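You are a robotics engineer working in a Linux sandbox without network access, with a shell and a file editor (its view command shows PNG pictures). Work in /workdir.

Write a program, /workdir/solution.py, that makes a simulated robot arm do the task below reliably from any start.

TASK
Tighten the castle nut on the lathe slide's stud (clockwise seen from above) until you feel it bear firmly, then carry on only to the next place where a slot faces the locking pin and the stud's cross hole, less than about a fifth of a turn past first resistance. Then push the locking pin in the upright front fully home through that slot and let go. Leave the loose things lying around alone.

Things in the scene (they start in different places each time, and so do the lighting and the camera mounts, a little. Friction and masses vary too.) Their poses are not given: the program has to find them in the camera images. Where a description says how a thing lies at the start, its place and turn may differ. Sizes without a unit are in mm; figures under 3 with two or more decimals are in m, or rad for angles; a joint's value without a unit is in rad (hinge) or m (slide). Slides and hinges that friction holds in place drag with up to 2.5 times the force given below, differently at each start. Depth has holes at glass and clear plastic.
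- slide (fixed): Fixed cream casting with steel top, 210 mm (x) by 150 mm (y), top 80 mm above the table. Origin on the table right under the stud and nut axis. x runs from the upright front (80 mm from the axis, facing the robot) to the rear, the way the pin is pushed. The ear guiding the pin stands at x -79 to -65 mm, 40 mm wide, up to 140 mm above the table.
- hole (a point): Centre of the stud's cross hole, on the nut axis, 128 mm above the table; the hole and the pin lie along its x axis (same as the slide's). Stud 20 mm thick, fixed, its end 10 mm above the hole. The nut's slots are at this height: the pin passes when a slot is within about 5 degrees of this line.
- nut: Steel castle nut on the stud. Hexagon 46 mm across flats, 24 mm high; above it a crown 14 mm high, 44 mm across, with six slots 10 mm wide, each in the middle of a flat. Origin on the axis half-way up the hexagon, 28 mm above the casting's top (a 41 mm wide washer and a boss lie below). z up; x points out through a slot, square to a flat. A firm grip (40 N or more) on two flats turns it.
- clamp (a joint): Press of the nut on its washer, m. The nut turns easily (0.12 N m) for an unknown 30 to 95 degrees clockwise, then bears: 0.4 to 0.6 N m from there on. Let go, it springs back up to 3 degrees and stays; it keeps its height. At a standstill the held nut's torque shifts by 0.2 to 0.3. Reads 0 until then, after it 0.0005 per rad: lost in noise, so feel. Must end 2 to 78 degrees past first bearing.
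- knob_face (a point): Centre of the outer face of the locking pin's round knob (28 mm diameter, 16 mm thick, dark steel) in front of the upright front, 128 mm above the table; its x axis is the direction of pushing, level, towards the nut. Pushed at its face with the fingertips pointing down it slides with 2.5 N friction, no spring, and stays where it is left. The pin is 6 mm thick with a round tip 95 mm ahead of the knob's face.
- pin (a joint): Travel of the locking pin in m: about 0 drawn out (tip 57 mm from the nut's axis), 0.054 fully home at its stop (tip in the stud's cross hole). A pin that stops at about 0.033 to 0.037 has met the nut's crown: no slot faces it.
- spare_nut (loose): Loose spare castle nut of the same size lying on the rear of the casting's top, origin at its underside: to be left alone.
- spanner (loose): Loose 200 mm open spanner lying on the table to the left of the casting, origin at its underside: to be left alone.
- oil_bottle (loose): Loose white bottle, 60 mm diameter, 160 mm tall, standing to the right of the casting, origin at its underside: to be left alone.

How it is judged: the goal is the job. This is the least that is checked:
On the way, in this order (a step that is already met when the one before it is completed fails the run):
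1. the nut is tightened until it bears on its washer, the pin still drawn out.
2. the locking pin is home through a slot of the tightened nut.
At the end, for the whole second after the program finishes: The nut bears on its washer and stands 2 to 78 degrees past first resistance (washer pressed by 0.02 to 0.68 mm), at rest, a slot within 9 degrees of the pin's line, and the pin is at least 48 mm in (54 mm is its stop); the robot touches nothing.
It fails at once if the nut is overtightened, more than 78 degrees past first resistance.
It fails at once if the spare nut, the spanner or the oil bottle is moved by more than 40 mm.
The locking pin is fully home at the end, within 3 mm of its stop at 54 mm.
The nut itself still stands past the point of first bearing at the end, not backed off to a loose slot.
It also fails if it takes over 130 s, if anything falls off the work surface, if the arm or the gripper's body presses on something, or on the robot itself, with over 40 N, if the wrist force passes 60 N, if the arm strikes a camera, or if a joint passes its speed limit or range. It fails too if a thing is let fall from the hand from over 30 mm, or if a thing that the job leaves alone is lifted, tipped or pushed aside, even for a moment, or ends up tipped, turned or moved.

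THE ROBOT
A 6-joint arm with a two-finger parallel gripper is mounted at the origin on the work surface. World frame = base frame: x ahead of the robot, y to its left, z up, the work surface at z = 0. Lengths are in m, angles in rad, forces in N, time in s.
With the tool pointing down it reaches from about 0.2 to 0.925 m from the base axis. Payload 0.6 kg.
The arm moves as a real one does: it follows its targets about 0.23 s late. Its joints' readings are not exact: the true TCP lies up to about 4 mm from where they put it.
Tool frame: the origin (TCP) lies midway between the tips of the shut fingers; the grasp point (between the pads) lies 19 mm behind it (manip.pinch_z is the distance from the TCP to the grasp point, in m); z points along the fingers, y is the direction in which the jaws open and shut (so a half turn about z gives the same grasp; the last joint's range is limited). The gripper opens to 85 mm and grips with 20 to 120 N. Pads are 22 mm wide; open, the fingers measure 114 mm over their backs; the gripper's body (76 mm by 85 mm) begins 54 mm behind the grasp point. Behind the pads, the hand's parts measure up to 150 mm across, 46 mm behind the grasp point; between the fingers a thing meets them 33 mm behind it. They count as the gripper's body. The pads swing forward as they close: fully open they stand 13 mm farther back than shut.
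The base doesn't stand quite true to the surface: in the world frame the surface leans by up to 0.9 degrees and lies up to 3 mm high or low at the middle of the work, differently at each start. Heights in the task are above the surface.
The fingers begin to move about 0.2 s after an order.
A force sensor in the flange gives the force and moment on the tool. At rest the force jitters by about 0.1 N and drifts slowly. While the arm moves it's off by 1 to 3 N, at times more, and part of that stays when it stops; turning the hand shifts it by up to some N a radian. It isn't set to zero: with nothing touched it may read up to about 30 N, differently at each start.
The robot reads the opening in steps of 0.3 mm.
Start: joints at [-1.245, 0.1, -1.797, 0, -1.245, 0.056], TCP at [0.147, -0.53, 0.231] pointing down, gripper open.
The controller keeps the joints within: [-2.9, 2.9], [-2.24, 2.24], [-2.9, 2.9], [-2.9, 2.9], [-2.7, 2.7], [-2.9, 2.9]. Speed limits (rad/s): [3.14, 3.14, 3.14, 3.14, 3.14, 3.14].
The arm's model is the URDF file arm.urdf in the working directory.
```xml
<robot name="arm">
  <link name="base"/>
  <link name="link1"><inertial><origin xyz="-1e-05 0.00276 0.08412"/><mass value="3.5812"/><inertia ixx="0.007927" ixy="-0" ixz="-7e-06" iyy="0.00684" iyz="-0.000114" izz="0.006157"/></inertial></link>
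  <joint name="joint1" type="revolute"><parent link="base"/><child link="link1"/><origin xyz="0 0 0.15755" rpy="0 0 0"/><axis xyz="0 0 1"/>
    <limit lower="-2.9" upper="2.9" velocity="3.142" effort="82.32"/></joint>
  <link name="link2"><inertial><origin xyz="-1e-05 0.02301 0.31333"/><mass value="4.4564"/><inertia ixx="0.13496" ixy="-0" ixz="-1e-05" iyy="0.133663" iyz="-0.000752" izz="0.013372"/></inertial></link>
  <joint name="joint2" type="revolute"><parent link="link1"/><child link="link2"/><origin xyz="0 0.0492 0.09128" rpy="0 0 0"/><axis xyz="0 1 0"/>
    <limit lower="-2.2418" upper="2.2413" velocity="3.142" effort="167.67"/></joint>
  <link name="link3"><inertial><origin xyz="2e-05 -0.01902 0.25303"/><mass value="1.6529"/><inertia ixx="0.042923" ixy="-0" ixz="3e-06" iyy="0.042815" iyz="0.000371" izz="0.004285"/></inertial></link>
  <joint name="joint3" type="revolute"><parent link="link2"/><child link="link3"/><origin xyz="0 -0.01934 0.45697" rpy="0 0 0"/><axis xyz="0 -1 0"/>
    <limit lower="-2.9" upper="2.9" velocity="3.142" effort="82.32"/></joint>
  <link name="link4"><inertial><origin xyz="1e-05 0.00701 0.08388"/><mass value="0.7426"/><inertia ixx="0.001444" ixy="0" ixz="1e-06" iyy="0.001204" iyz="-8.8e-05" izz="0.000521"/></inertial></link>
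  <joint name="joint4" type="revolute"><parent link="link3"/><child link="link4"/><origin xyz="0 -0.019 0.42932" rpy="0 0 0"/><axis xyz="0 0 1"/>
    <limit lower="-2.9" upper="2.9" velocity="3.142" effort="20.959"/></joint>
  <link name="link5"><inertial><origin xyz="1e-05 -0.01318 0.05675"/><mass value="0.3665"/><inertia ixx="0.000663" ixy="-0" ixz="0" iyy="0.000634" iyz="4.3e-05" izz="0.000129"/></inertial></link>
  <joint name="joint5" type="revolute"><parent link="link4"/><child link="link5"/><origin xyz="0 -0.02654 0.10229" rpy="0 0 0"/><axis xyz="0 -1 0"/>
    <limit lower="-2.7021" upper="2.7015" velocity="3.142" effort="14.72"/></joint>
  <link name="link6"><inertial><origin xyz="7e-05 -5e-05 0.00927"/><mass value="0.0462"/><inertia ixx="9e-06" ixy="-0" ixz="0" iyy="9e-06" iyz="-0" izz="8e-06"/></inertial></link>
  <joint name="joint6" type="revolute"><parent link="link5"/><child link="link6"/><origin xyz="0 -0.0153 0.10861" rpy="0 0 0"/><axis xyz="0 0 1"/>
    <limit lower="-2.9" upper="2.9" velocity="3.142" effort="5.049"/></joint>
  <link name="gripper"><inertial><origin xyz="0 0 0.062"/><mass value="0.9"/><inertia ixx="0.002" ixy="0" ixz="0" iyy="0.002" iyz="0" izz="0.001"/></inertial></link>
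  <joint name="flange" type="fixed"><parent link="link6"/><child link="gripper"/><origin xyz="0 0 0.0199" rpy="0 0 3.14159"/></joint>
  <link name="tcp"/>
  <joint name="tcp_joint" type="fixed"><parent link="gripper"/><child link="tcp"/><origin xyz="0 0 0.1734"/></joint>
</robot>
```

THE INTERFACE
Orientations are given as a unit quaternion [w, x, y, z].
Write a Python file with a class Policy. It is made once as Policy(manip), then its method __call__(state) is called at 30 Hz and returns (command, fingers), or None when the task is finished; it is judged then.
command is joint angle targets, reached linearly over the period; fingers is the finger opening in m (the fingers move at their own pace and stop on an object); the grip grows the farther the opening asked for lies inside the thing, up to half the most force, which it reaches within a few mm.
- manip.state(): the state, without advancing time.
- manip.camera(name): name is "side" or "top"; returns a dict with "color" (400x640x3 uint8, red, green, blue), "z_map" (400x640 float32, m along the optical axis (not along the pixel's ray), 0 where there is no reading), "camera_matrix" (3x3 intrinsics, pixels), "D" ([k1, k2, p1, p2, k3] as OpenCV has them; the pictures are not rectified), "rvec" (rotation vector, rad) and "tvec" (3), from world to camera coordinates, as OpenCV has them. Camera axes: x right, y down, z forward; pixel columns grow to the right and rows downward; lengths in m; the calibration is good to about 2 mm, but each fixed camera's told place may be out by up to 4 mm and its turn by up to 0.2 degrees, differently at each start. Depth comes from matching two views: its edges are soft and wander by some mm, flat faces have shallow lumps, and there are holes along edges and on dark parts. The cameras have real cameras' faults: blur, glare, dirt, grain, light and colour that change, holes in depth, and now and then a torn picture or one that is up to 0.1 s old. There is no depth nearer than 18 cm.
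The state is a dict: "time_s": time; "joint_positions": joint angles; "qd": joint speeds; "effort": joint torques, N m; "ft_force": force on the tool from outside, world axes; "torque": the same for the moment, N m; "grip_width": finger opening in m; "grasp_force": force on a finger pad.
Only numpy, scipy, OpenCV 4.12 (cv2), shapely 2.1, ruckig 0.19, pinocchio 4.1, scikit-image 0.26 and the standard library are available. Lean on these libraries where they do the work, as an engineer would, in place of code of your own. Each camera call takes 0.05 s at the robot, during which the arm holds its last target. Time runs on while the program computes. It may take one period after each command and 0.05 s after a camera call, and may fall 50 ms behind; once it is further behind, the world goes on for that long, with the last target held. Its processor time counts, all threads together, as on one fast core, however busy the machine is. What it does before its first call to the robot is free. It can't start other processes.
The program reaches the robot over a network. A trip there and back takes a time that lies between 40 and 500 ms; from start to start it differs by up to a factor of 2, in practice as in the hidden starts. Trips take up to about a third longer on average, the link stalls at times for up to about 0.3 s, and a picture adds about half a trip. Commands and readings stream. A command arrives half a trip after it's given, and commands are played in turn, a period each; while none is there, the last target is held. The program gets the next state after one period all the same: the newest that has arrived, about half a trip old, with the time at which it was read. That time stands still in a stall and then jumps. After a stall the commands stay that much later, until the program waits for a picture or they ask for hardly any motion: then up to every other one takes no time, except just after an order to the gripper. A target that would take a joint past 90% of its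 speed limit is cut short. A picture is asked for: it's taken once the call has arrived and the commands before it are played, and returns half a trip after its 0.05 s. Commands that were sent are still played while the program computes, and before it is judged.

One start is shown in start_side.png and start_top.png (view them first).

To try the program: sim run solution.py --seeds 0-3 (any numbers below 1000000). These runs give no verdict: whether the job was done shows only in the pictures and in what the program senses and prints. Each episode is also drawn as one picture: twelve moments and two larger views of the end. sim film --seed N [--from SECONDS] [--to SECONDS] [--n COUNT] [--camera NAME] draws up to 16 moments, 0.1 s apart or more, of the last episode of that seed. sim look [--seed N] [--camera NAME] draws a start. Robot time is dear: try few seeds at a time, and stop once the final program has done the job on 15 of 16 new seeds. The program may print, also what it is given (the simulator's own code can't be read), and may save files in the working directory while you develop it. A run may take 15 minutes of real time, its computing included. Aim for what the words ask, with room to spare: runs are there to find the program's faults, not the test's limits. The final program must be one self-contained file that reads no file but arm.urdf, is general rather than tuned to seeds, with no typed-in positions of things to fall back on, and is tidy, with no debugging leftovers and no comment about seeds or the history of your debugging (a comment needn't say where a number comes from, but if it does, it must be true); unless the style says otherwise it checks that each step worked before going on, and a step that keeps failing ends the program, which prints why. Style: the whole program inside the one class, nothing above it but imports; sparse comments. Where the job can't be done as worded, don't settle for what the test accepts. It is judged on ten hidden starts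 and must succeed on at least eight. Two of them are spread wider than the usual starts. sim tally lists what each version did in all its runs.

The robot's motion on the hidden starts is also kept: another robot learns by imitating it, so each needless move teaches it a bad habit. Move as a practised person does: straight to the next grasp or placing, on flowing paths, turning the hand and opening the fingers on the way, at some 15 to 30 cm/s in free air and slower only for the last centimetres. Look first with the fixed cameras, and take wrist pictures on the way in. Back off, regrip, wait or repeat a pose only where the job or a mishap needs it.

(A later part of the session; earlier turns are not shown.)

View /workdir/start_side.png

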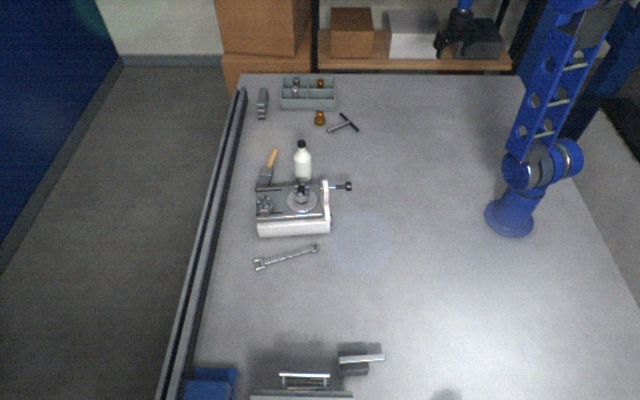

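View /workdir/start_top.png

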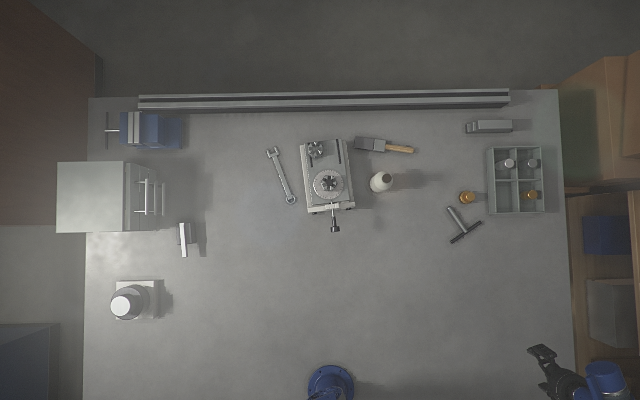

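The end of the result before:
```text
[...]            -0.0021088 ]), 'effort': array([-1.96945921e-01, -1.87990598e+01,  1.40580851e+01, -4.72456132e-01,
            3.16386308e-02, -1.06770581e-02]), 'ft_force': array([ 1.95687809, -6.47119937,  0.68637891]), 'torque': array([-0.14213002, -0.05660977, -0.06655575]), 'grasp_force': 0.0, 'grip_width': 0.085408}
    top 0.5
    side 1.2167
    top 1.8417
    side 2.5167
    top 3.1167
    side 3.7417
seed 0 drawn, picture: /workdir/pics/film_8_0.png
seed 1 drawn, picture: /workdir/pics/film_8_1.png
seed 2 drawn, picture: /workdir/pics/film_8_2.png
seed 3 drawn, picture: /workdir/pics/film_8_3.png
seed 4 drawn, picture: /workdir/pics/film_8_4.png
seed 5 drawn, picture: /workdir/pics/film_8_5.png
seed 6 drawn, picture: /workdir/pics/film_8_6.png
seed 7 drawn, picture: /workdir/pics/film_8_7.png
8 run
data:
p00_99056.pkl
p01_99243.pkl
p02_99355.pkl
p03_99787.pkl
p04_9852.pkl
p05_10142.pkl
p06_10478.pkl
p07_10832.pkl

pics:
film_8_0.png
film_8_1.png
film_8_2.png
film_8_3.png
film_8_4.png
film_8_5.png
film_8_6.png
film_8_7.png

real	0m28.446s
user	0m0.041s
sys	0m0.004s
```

```bash
cd /workdir; cat > util.py <<'E'
import numpy as np, cv2, pickle, glob
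def load(pat='data/p*.pkl'): return [pickle.load(open(f,'rb')) for f in sorted(glob.glob(pat))]
def cloud(p):
    h,w=p['z_map'].shape
    uv=np.stack(np.meshgrid(np.arange(w),np.arange(h)),-1).reshape(-1,1,2).astype(np.float64)
    n=cv2.undistortPoints(uv,np.array(p['camera_matrix']),np.array(p['D'])).reshape(h,w,2)
    z=p['z_map']; P=np.dstack([n*z[...,None],z]); R=cv2.Rodrigues(np.array(p['rvec']))[0]
    W=(P-np.array(p['tvec']).ravel())@R; W[z==0]=np.nan
    return W
def proj(p,X):
    return cv2.projectPoints(np.asarray(X,float).reshape(-1,3),np.array(p['rvec']),np.array(p['tvec']),np.array(p['camera_matrix']),np.array(p['D']))[0].reshape(np.shape(X)[:-1]+(2,))
E
python -c "
from util import *
np.set_printoptions(precision=4,suppress=True)
D=load(); rows=[]
for pics,log in D:
    for c,p in pics[:2]:
        R=cv2.Rodrigues(np.array(p['rvec']))[0]; print(c,-R.T@p['tvec'],p['camera_matrix'][[0,1,0,1],[0,1,2,2]],p['D'])
    r=[]
    for c,p in pics[:2]:
        W=cloud(p); u,v=proj(p,[[.6,0,.1]])[0].astype(int)
        h=W[...,2]; im=cv2.applyColorMap(np.uint8(np.clip(np.nan_to_num(h+.02)/.18,0,1)*255),cv2.COLORMAP_TURBO); im[np.isnan(h)]=0
        for a in (p['color'][...,::-1],im): r.append(cv2.resize(a[v-75:v+75,u-75:u+75],None,fx=3,fy=3,interpolation=cv2.INTER_NEAREST))
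    rows.append(np.hstack(r))
cv2.imwrite('/tmp/a.png',np.vstack(rows[:4]));cv2.imwrite('/tmp/b.png',np.vstack(rows[4:]))
"
```

View /tmp/a.png

View /tmp/b.png

View /workdir/pics/film_8_0.png

```text
top [0.5135 0.0281 1.261 ] [379.3333 379.3333 319.5    199.5   ] [-0.  0.  0.  0.  0.]
side [0.5561 0.7674 0.9767] [393.61 393.09 317.26 201.02] [-0.0497  0.0598 -0.0006  0.0012 -0.021 ]
top [0.5251 0.0336 1.2606] [379.3333 379.3333 319.5    199.5   ] [-0.  0.  0.  0.  0.]
side [0.6029 0.7651 0.9898] [393.61 393.09 317.26 201.02] [-0.0497  0.0598 -0.0006  0.0012 -0.021 ]
top [0.5157 0.0374 1.2623] [379.3333 379.3333 319.5    199.5   ] [-0.  0.  0.  0.  0.]
side [0.5836 0.7564 1.019 ] [393.61 393.09 317.26 201.02] [-0.0497  0.0598 -0.0006  0.0012 -0.021 ]
top [0.5248 0.0124 1.2398] [379.3333 379.3333 319.5    199.5   ] [-0.  0.  0.  0.  0.]
side [0.5913 0.7415 0.9851] [393.61 393.09 317.26 201.02] [-0.0497  0.0598 -0.0006  0.0012 -0.021 ]
top [0.5187 0.029  1.2505] [379.3333 379.3333 319.5    199.5   ] [-0.  0.  0.  0.  0.]
side [0.575  0.7483 1.0034] [393.61 393.09 317.26 201.02] [-0.0497  0.0598 -0.0006  0.0012 -0.021 ]
top [0.498  0.0091 1.244 ] [379.3333 379.3333 319.5    199.5   ] [-0.  0.  0.  0.  0.]
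side [0.5661 0.7322 1.0056] [393.61 393.09 317.26 201.02] [-0.0497  0.0598 -0.0006  0.0012 -0.021 ]
top [0.5598 0.0153 1.255 ] [379.3333 379.3333 319.5    199.5   ] [-0.  0.  0.  0.  0.]
side [0.6026 0.7458 0.9923] [393.61 393.09 317.26 201.02] [-0.0497  0.0598 -0.0006  0.0012 -0.021 ]
top [0.5212 0.0231 1.2678] [379.3333 379.3333 319.5    199.5   ] [-0.  0.  0.  0.  0.]
side [0.6152 0.7405 1.006 ] [393.61 393.09 317.26 201.02] [-0.0497  0.0598 -0.0006  0.0012 -0.021 ]
```

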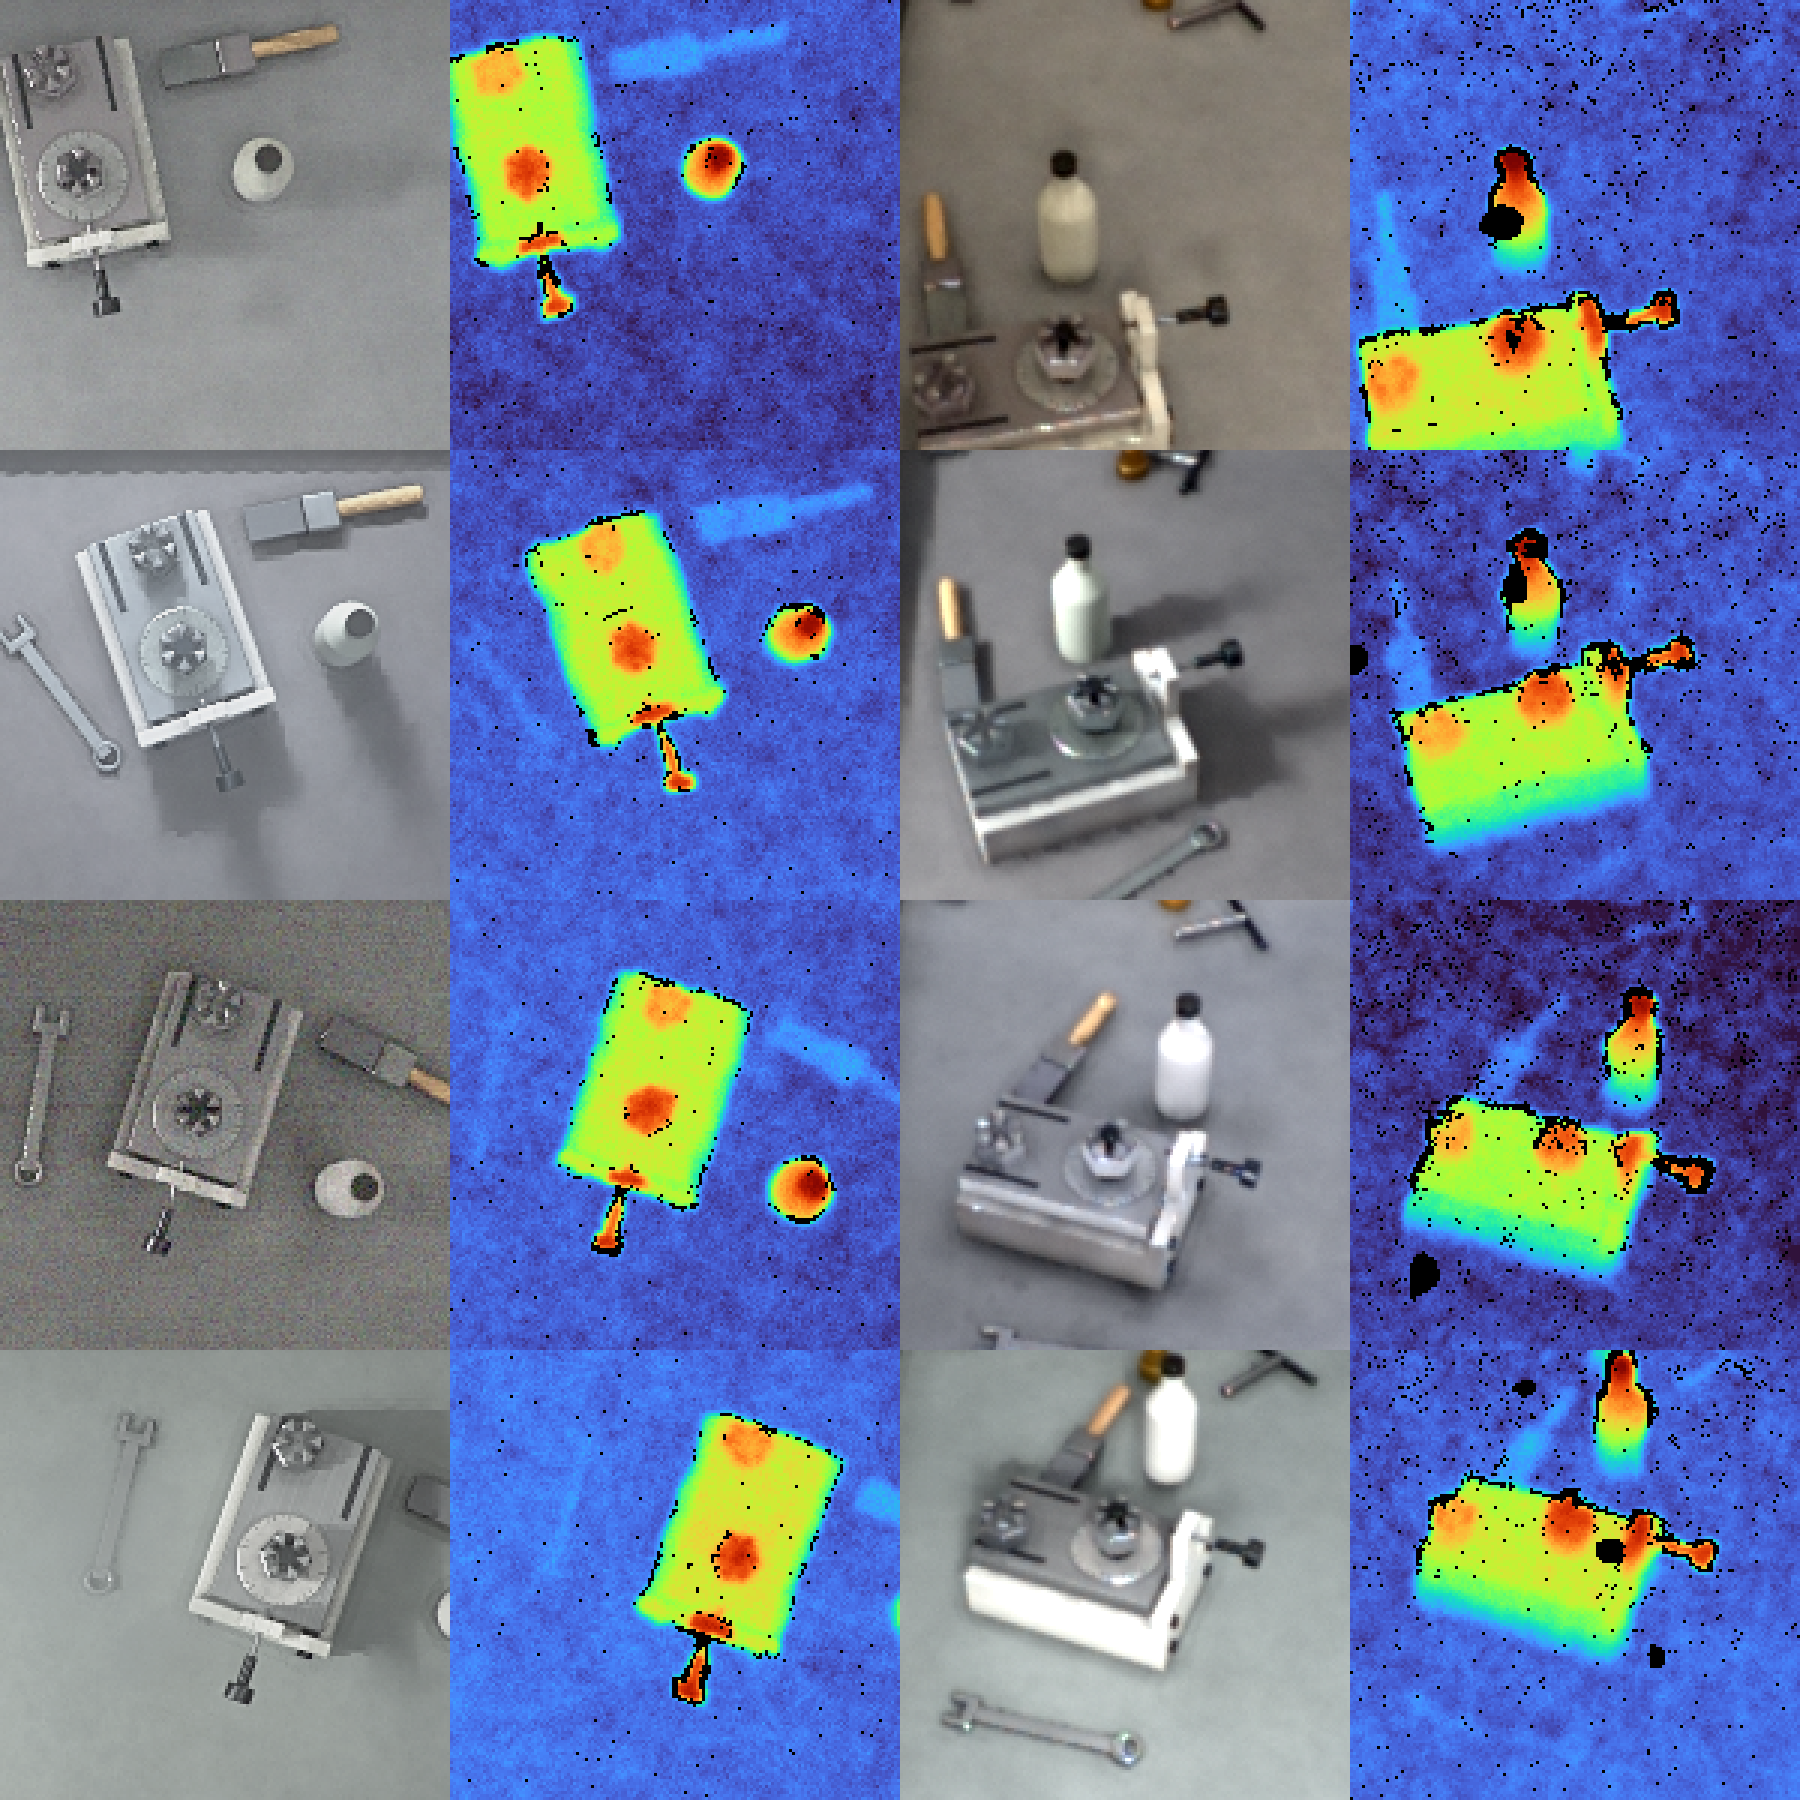

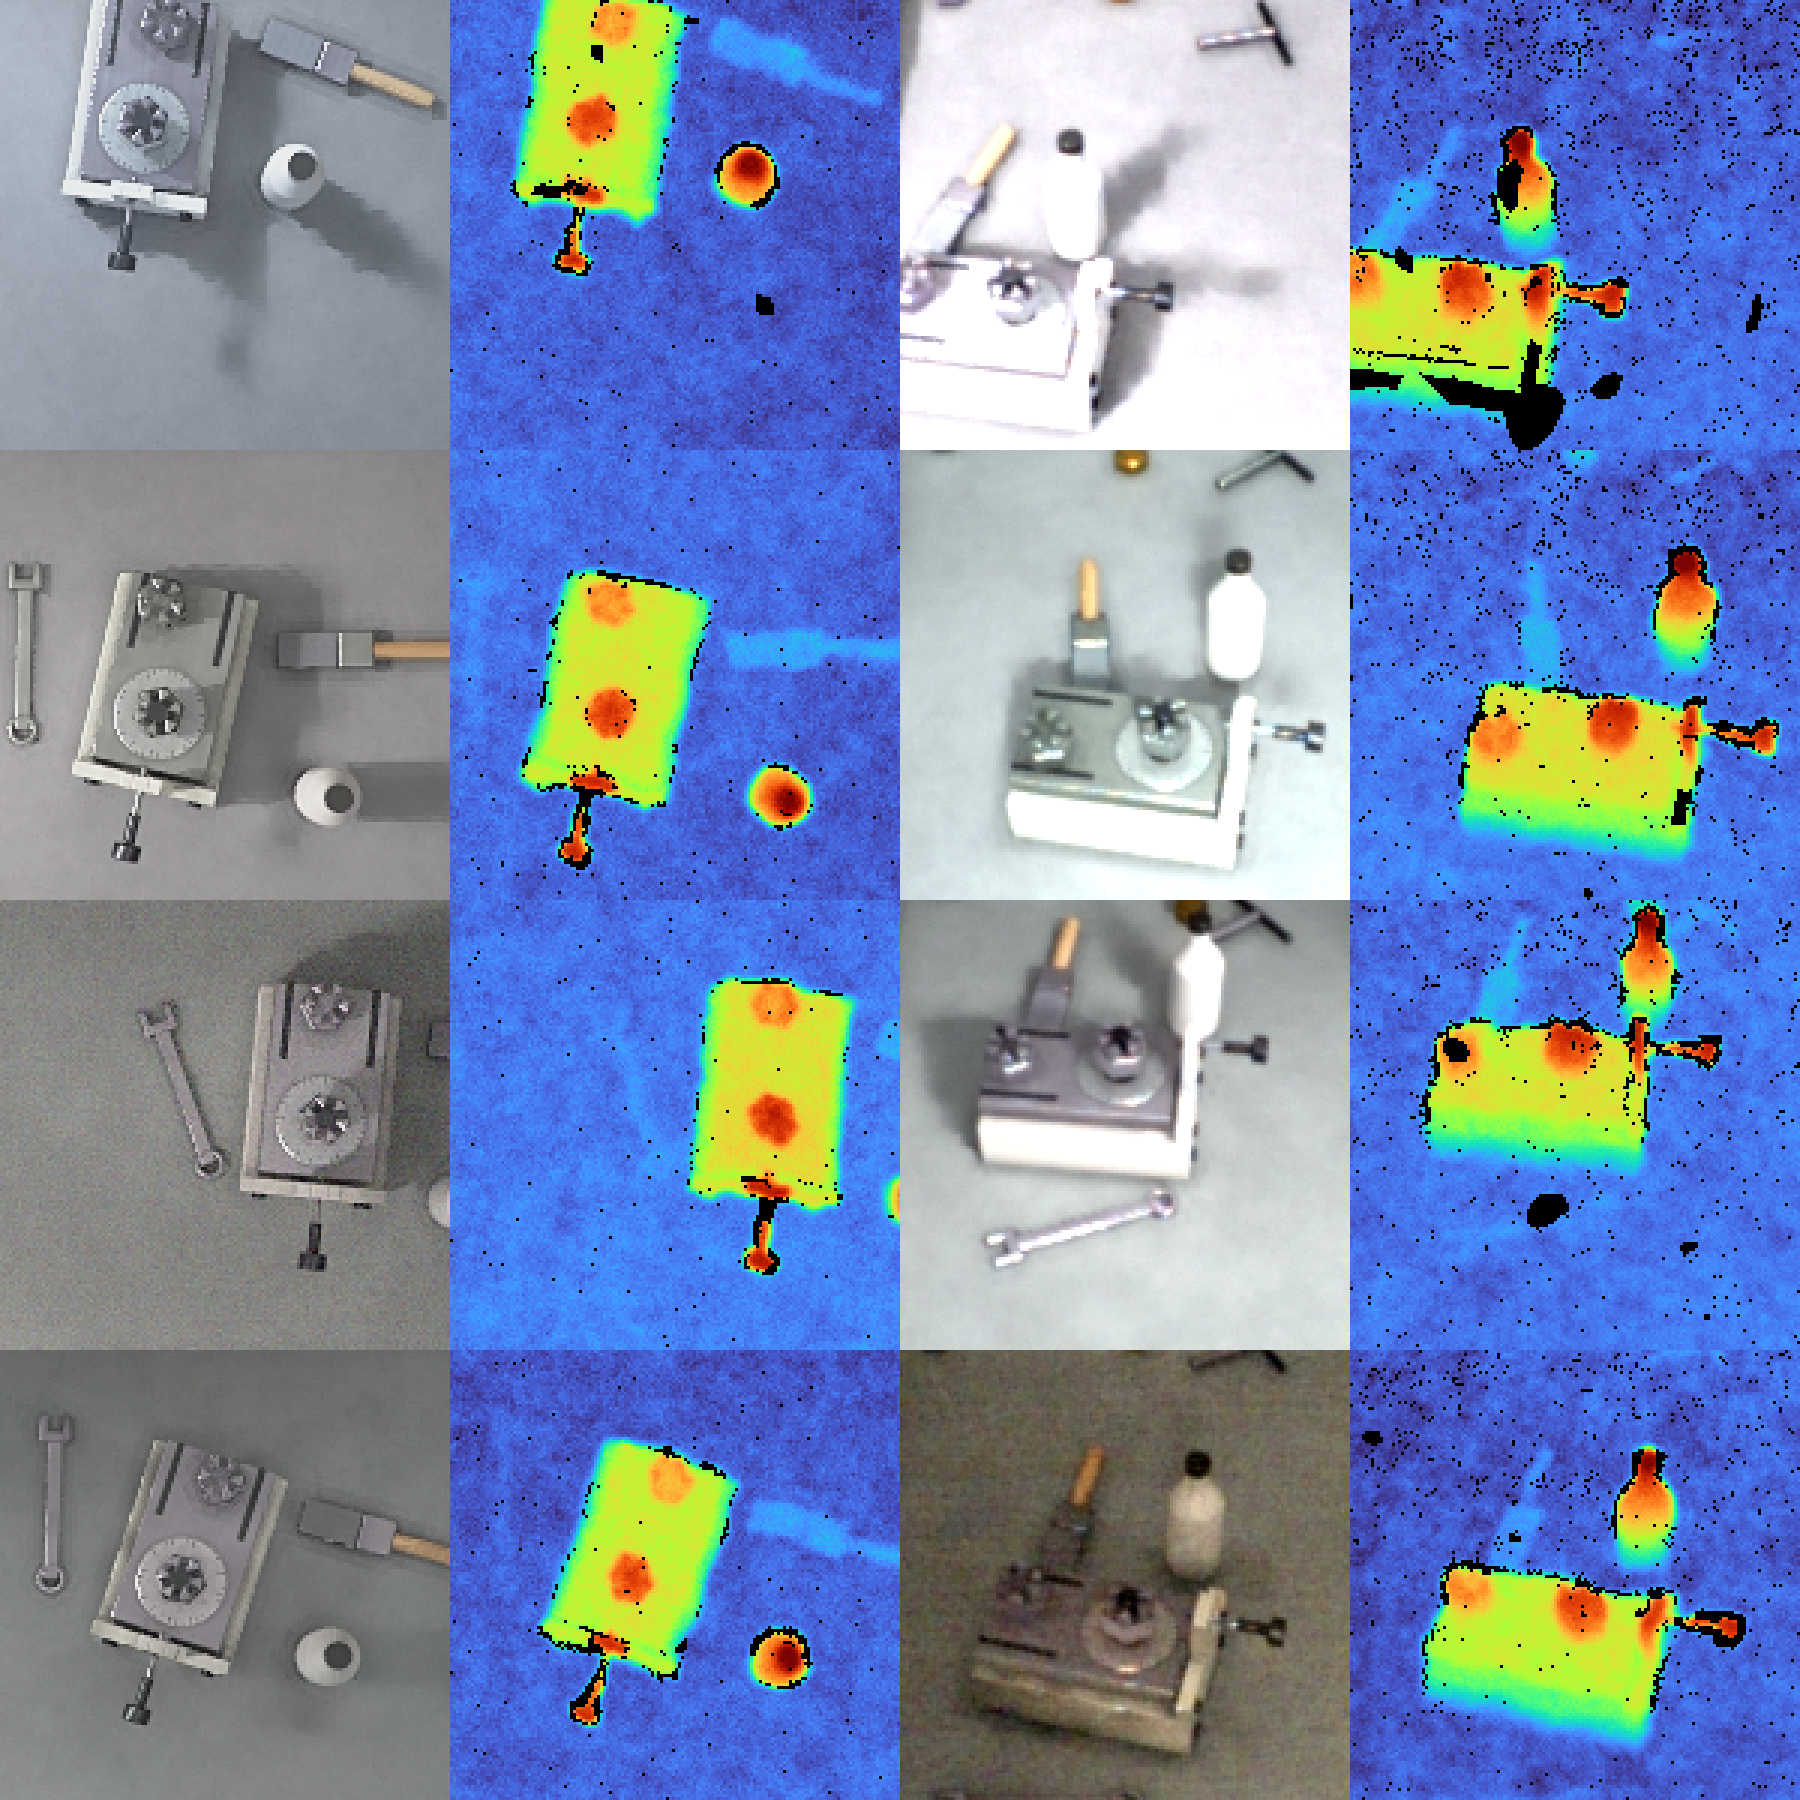

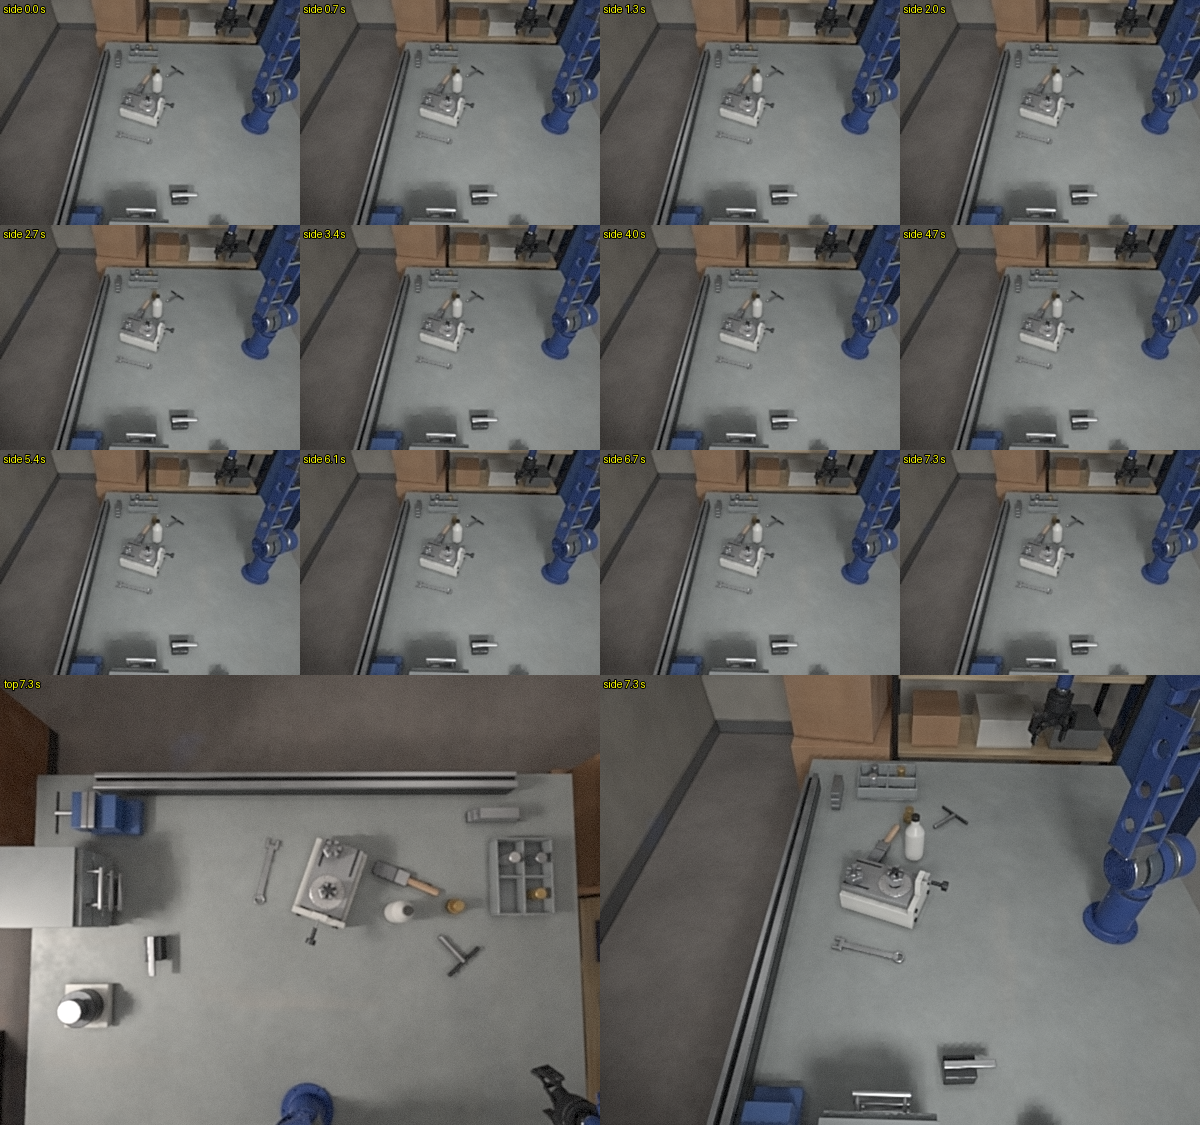

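```bash
cd /workdir; cat > per0.py <<'E'
from util import *
from scipy import ndimage as ndi
np.set_printoptions(precision=4,suppress=True,linewidth=200)
def plane(W,c,r=0.35):
    P=W[::3,::3].reshape(-1,3); P=P[np.isfinite(P[:,2])]
    P=P[(np.hypot(P[:,0]-c[0],P[:,1]-c[1])<r)&(abs(P[:,2])<.035)]
    A=np.c_[P[:,:2]-c,np.ones(len(P))]; k=np.ones(len(P),bool)
    for t in (.015,.01,.007,.007):
        co=np.linalg.lstsq(A[k],P[k,2],rcond=None)[0]; k=abs(A@co-P[:,2])<t
    return co
def coarse(p):
    W=cloud(p); c=np.array([.55,0]); co=plane(W,c)
    h=W[...,2]-((W[...,:2]-c)@co[:2]+co[2])
    m=(h>.05)&(h<.17)&(np.hypot(W[...,0]-.6,W[...,1])<.35)
    m=ndi.binary_opening(ndi.binary_closing(m),iterations=3); l,n=ndi.label(m); i=np.argmax(np.bincount(l.ravel())[1:])+1
    P=W[(l==i)&np.isfinite(h)][:,:2]; (cx,cy),(a,b),an=cv2.minAreaRect(P.astype(np.float32))
    yaw=np.radians(an+(90 if b>a else 0)); yaw=(yaw+np.pi/2)%np.pi-np.pi/2
    o=np.array([cx,cy])-.025*np.array([np.cos(yaw),np.sin(yaw)])
    k=(np.linalg.norm(W[...,:2]-o,axis=2)<.04)&(h>.108); o=W[k][:,:2].mean(0)
    d=W[...,:2]-o; u=d@[np.cos(yaw),np.sin(yaw)]; v=d@[-np.sin(yaw),np.cos(yaw)]
    k=(u<-.125)&(u>-.17)&(abs(v)<.03)&(h>.09); kn=W[k][:,:2].mean(0); y2=np.arctan2(*(o-kn)[::-1])
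    top=np.nanmedian(h[(u>.05)&(u<.07)&(abs(v)<.04)])
    return o,yaw,y2,co,top,(a,b)
def ortho(p,o,yaw,z,xs,ys,img=None):
    X,Y=np.meshgrid(xs,ys); c,s=np.cos(yaw),np.sin(yaw)
    uv=proj(p,np.dstack([o[0]+c*X-s*Y,o[1]+s*X+c*Y,z+0*X])).astype(np.float32)
    return cv2.remap(p['color'] if img is None else img,uv[...,0],uv[...,1],cv2.INTER_CUBIC)
if __name__=='__main__':
  ims=[];ns=[]
  for pics,log in load():
    for c,p in pics:
        o,yaw,y2,co,top,ab=coarse(p); print(c,o,np.degrees([yaw,y2]),'tilt',np.degrees(co[:2]),'z',co[2]*1e3,top*1e3,np.array(ab))
    p=pics[0][1]; o,yaw,y2,co,top,ab=coarse(p)
    ims.append(cv2.normalize(ortho(p,o,yaw,.08,np.arange(-.18,.15,.0005),np.arange(.1,-.1,-.0005)),None,0,255,cv2.NORM_MINMAX))
    g=np.arange(-.04,.04,.0004); H=np.nan_to_num(cloud(p)[...,2]).astype(np.float32)
    col=[cv2.normalize(ortho(q,o,yaw,.13,g,-g),None,0,255,cv2.NORM_MINMAX)[...,::-1] for c,q in pics[::2]]
    col+=[cv2.applyColorMap(np.uint8(np.clip((ortho(q,o,yaw,.12,g,-g,np.nan_to_num(cloud(q)[...,2]).astype(np.float32))-.07)/.08,0,1)*255),cv2.COLORMAP_TURBO) for c,q in pics[::2]]
    ns.append(np.vstack(col))
    print()
  ims.append(np.mean(ims,0).astype(np.uint8))
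  cv2.imwrite('/tmp/a.png',np.vstack([np.hstack(ims[i:i+3]) for i in (0,3,6)])[...,::-1]); cv2.imwrite('/tmp/b.png',np.hstack(ns))
E
python per0.py
```

View /tmp/a.png

View /tmp/b.png

```text
top [0.6512 0.1545] [12.2955 13.7804] tilt [0.9114 0.2115] z -6.320554360070942 79.76630330248184 [0.2335 0.1503]
side [0.6499 0.1593] [11.178  15.5397] tilt [0.9414 0.1502] z -1.8789579924951236 80.04143771284367 [0.2328 0.1604]
top [0.6516 0.1532] [12.4562 13.779 ] tilt [0.8858 0.182 ] z -6.665908222013281 81.3927860152119 [0.236  0.1523]
side [0.6493 0.1587] [12.5317 16.0483] tilt [0.9522 0.095 ] z -1.8438237650519953 79.55165670955964 [0.2382 0.1638]
top [0.6529 0.1525] [13.4012 14.1406] tilt [0.842  0.1559] z -6.528882267015211 79.98093315285952 [0.2335 0.1501]
side [0.6495 0.1598] [12.7627 15.5123] tilt [0.8711 0.1048] z -2.0415967271769917 79.23005599182048 [0.2316 0.1575]

top [0.6291 0.0464] [18.5099 18.078 ] tilt [-0.7705  0.1369] z -0.7090164427285424 82.12246291393711 [0.2316 0.1472]
side [0.6313 0.0426] [18.3954 21.8735] tilt [-0.7803 -0.1515] z -4.6204357578479 80.87303939391295 [0.2341 0.1634]
top [0.6276 0.0459] [19.067  18.0715] tilt [-0.7581  0.1723] z -0.7001807083064236 79.56526741678583 [0.2266 0.1494]
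side [0.6295 0.0425] [15.6055 21.1059] tilt [-0.8687 -0.121 ] z -4.617174624000932 79.47743997182954 [0.2317 0.1599]
top [0.6282 0.0478] [19.4794 18.377 ] tilt [-0.7905  0.1149] z -0.8547667238741243 80.39359471333277 [0.2304 0.1484]
side [0.6308 0.0421] [19.7355 20.5686] tilt [-0.8485 -0.078 ] z -4.576960807121824 82.2609192071862 [0.2277 0.1638]

top [0.617  0.0284] [-16.8551 -17.0374] tilt [0.3415 0.5792] z -1.4626366178552934 79.6368874769658 [0.1494 0.2262]
side [0.6165 0.0367] [-16.38   -15.9534] tilt [0.4317 0.6163] z -9.894999749036467 79.74820364513552 [0.1685 0.2282]
top [0.6178 0.0277] [-16.9648 -16.9688] tilt [0.3308 0.5977] z -1.4631201011169495 79.46557903343663 [0.1493 0.2295]
side [0.6183 0.0345] [-17.2188 -14.3455] tilt [0.3866 0.6326] z -9.9777888498827 79.91503714907299 [0.1605 0.2431]
top [0.6169 0.0279] [-17.014  -17.0846] tilt [0.3126 0.6345] z -1.3274515438831849 79.44207116637244 [0.1483 0.2281]
side [0.617  0.0343] [-16.6146 -14.2489] tilt [0.3852 0.6022] z -10.003596628983844 78.8181759395472 [0.1612 0.2353]

top [ 0.6156 -0.0577] [-19.017  -20.5291] tilt [0.0236 0.5104] z 4.261146014395987 80.31734394604389 [0.1519 0.2296]
side [ 0.611 -0.047] [-20.1644 -15.6282] tilt [-0.1605  0.4826] z 2.220860081306129 78.12364788905596 [0.1609 0.2437]
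top [ 0.6151 -0.056 ] [-19.8941 -20.1354] tilt [0.045  0.5215] z 4.303158205712953 81.70092572101817 [0.1478 0.2294]
side [ 0.6114 -0.0475] [-20.8898 -15.706 ] tilt [-0.1833  0.437 ] z 2.1988346994450123 79.36184858978103 [0.1637 0.2412]
top [ 0.6173 -0.0564] [-19.8718 -20.3094] tilt [-0.0125  0.501 ] z 4.221457585368671 80.08391211506819 [0.1492 0.2268]
side [ 0.6103 -0.0467] [-21.0239 -17.4642] tilt [-0.1922  0.5172] z 2.1614106097269077 77.97058602326172 [0.1633 0.2407]

top [0.706  0.0851] [-9.5725 -8.3637] tilt [0.0147 0.7775] z -0.6214717449116082 79.84570611470554 [0.1474 0.2305]
side [0.7039 0.0936] [-6.0599 -7.0445] tilt [0.0843 0.8515] z 3.1995966635530473 78.27489012708179 [0.1561 0.2405]
top [0.7041 0.0859] [-9.1834 -7.6932] tilt [-0.0101  0.768 ] z -0.6417203904759194 78.91870535376886 [0.1474 0.234 ]
side [0.7049 0.0929] [-11.1801  -6.9086] tilt [0.0756 0.9462] z 3.007256750986925 79.34691832524013 [0.1535 0.2375]
top [0.7057 0.0842] [-10.2686  -9.2031] tilt [0.0392 0.7563] z -0.5473427022063315 78.335776423799 [0.148  0.2346]
side [0.7042 0.0944] [-8.7308 -6.7099] tilt [0.0318 0.8849] z 3.1353006804588275 79.861142053754 [0.1574 0.2328]

top [0.5607 0.0654] [-10.5913 -13.0292] tilt [0.5077 0.662 ] z 1.4244484503418928 81.05162490706081 [0.1508 0.2317]
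side [0.5649 0.0779] [-10.1309  -9.0793] tilt [0.48   0.6428] z 4.669639024662049 80.31304996025058 [0.1612 0.2331]
top [0.5607 0.0661] [-10.2152 -13.5479] tilt [0.584  0.6777] z 1.6656488980689879 79.95369464089545 [0.1503 0.2311]
side [0.5666 0.0789] [-12.1439  -9.0038] tilt [0.4341 0.6515] z 4.84037238790531 80.26891762197731 [0.1559 0.2331]
top [0.5602 0.0659] [-10.5813 -13.2069] tilt [0.5279 0.6261] z 1.445187331015337 81.10014116569008 [0.1501 0.2304]
side [0.5653 0.0784] [-11.3544  -8.1998] tilt [0.4315 0.7055] z 4.403779728176324 79.44089466869471 [0.1582 0.2293]

top [ 0.6083 -0.0949] [-4.3948 -5.3843] tilt [-0.5744 -0.0365] z 8.075586697405342 79.38670564705724 [0.1481 0.2359]
side [ 0.6114 -0.0849] [-7.6651 -4.3124] tilt [-0.412  0.078] z 6.073040458240969 77.06660137065313 [0.1674 0.2299]
top [ 0.6086 -0.0943] [-5.0066 -5.3078] tilt [-0.5649  0.0036] z 8.090172620285403 79.16374089716729 [0.15   0.2375]
side [ 0.6083 -0.0831] [-5.9068 -1.829 ] tilt [-0.4333  0.0171] z 6.143681547330318 78.17798347479184 [0.1657 0.2304]
top [ 0.6094 -0.093 ] [-4.5641 -4.0811] tilt [-0.5409 -0.0372] z 7.895577414956699 80.6274533619259 [0.1499 0.2263]
side [ 0.6096 -0.085 ] [-7.5872 -2.9897] tilt [-0.4398  0.048 ] z 6.091719902372173 79.32123730870461 [0.1816 0.2243]

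top [0.5975 0.0494] [-18.1836 -17.5148] tilt [-0.5562 -0.1765] z 0.3250296003240577 81.68053378383865 [0.1478 0.2307]
side [0.5986 0.0571] [-17.1118 -13.4003] tilt [-0.4998 -0.0033] z -0.6966652785286914 81.18529072879718 [0.1577 0.2383]
top [0.5956 0.0496] [-18.0939 -18.2207] tilt [-0.5252 -0.1611] z 0.3370605376636186 81.75089859823522 [0.149  0.2326]
side [0.5981 0.0573] [-15.5123 -12.1362] tilt [-0.4939 -0.0764] z -0.6575308534996602 78.38538903980034 [0.1575 0.2347]
top [0.5977 0.0488] [-18.7102 -17.5918] tilt [-0.5706 -0.2396] z 0.2867856702631687 81.40800920716627 [0.1462 0.233 ]
side [0.6002 0.0569] [-16.3129 -13.2334] tilt [-0.5362 -0.0385] z -0.586148105153934 77.28488792837362 [0.1725 0.2355]
```

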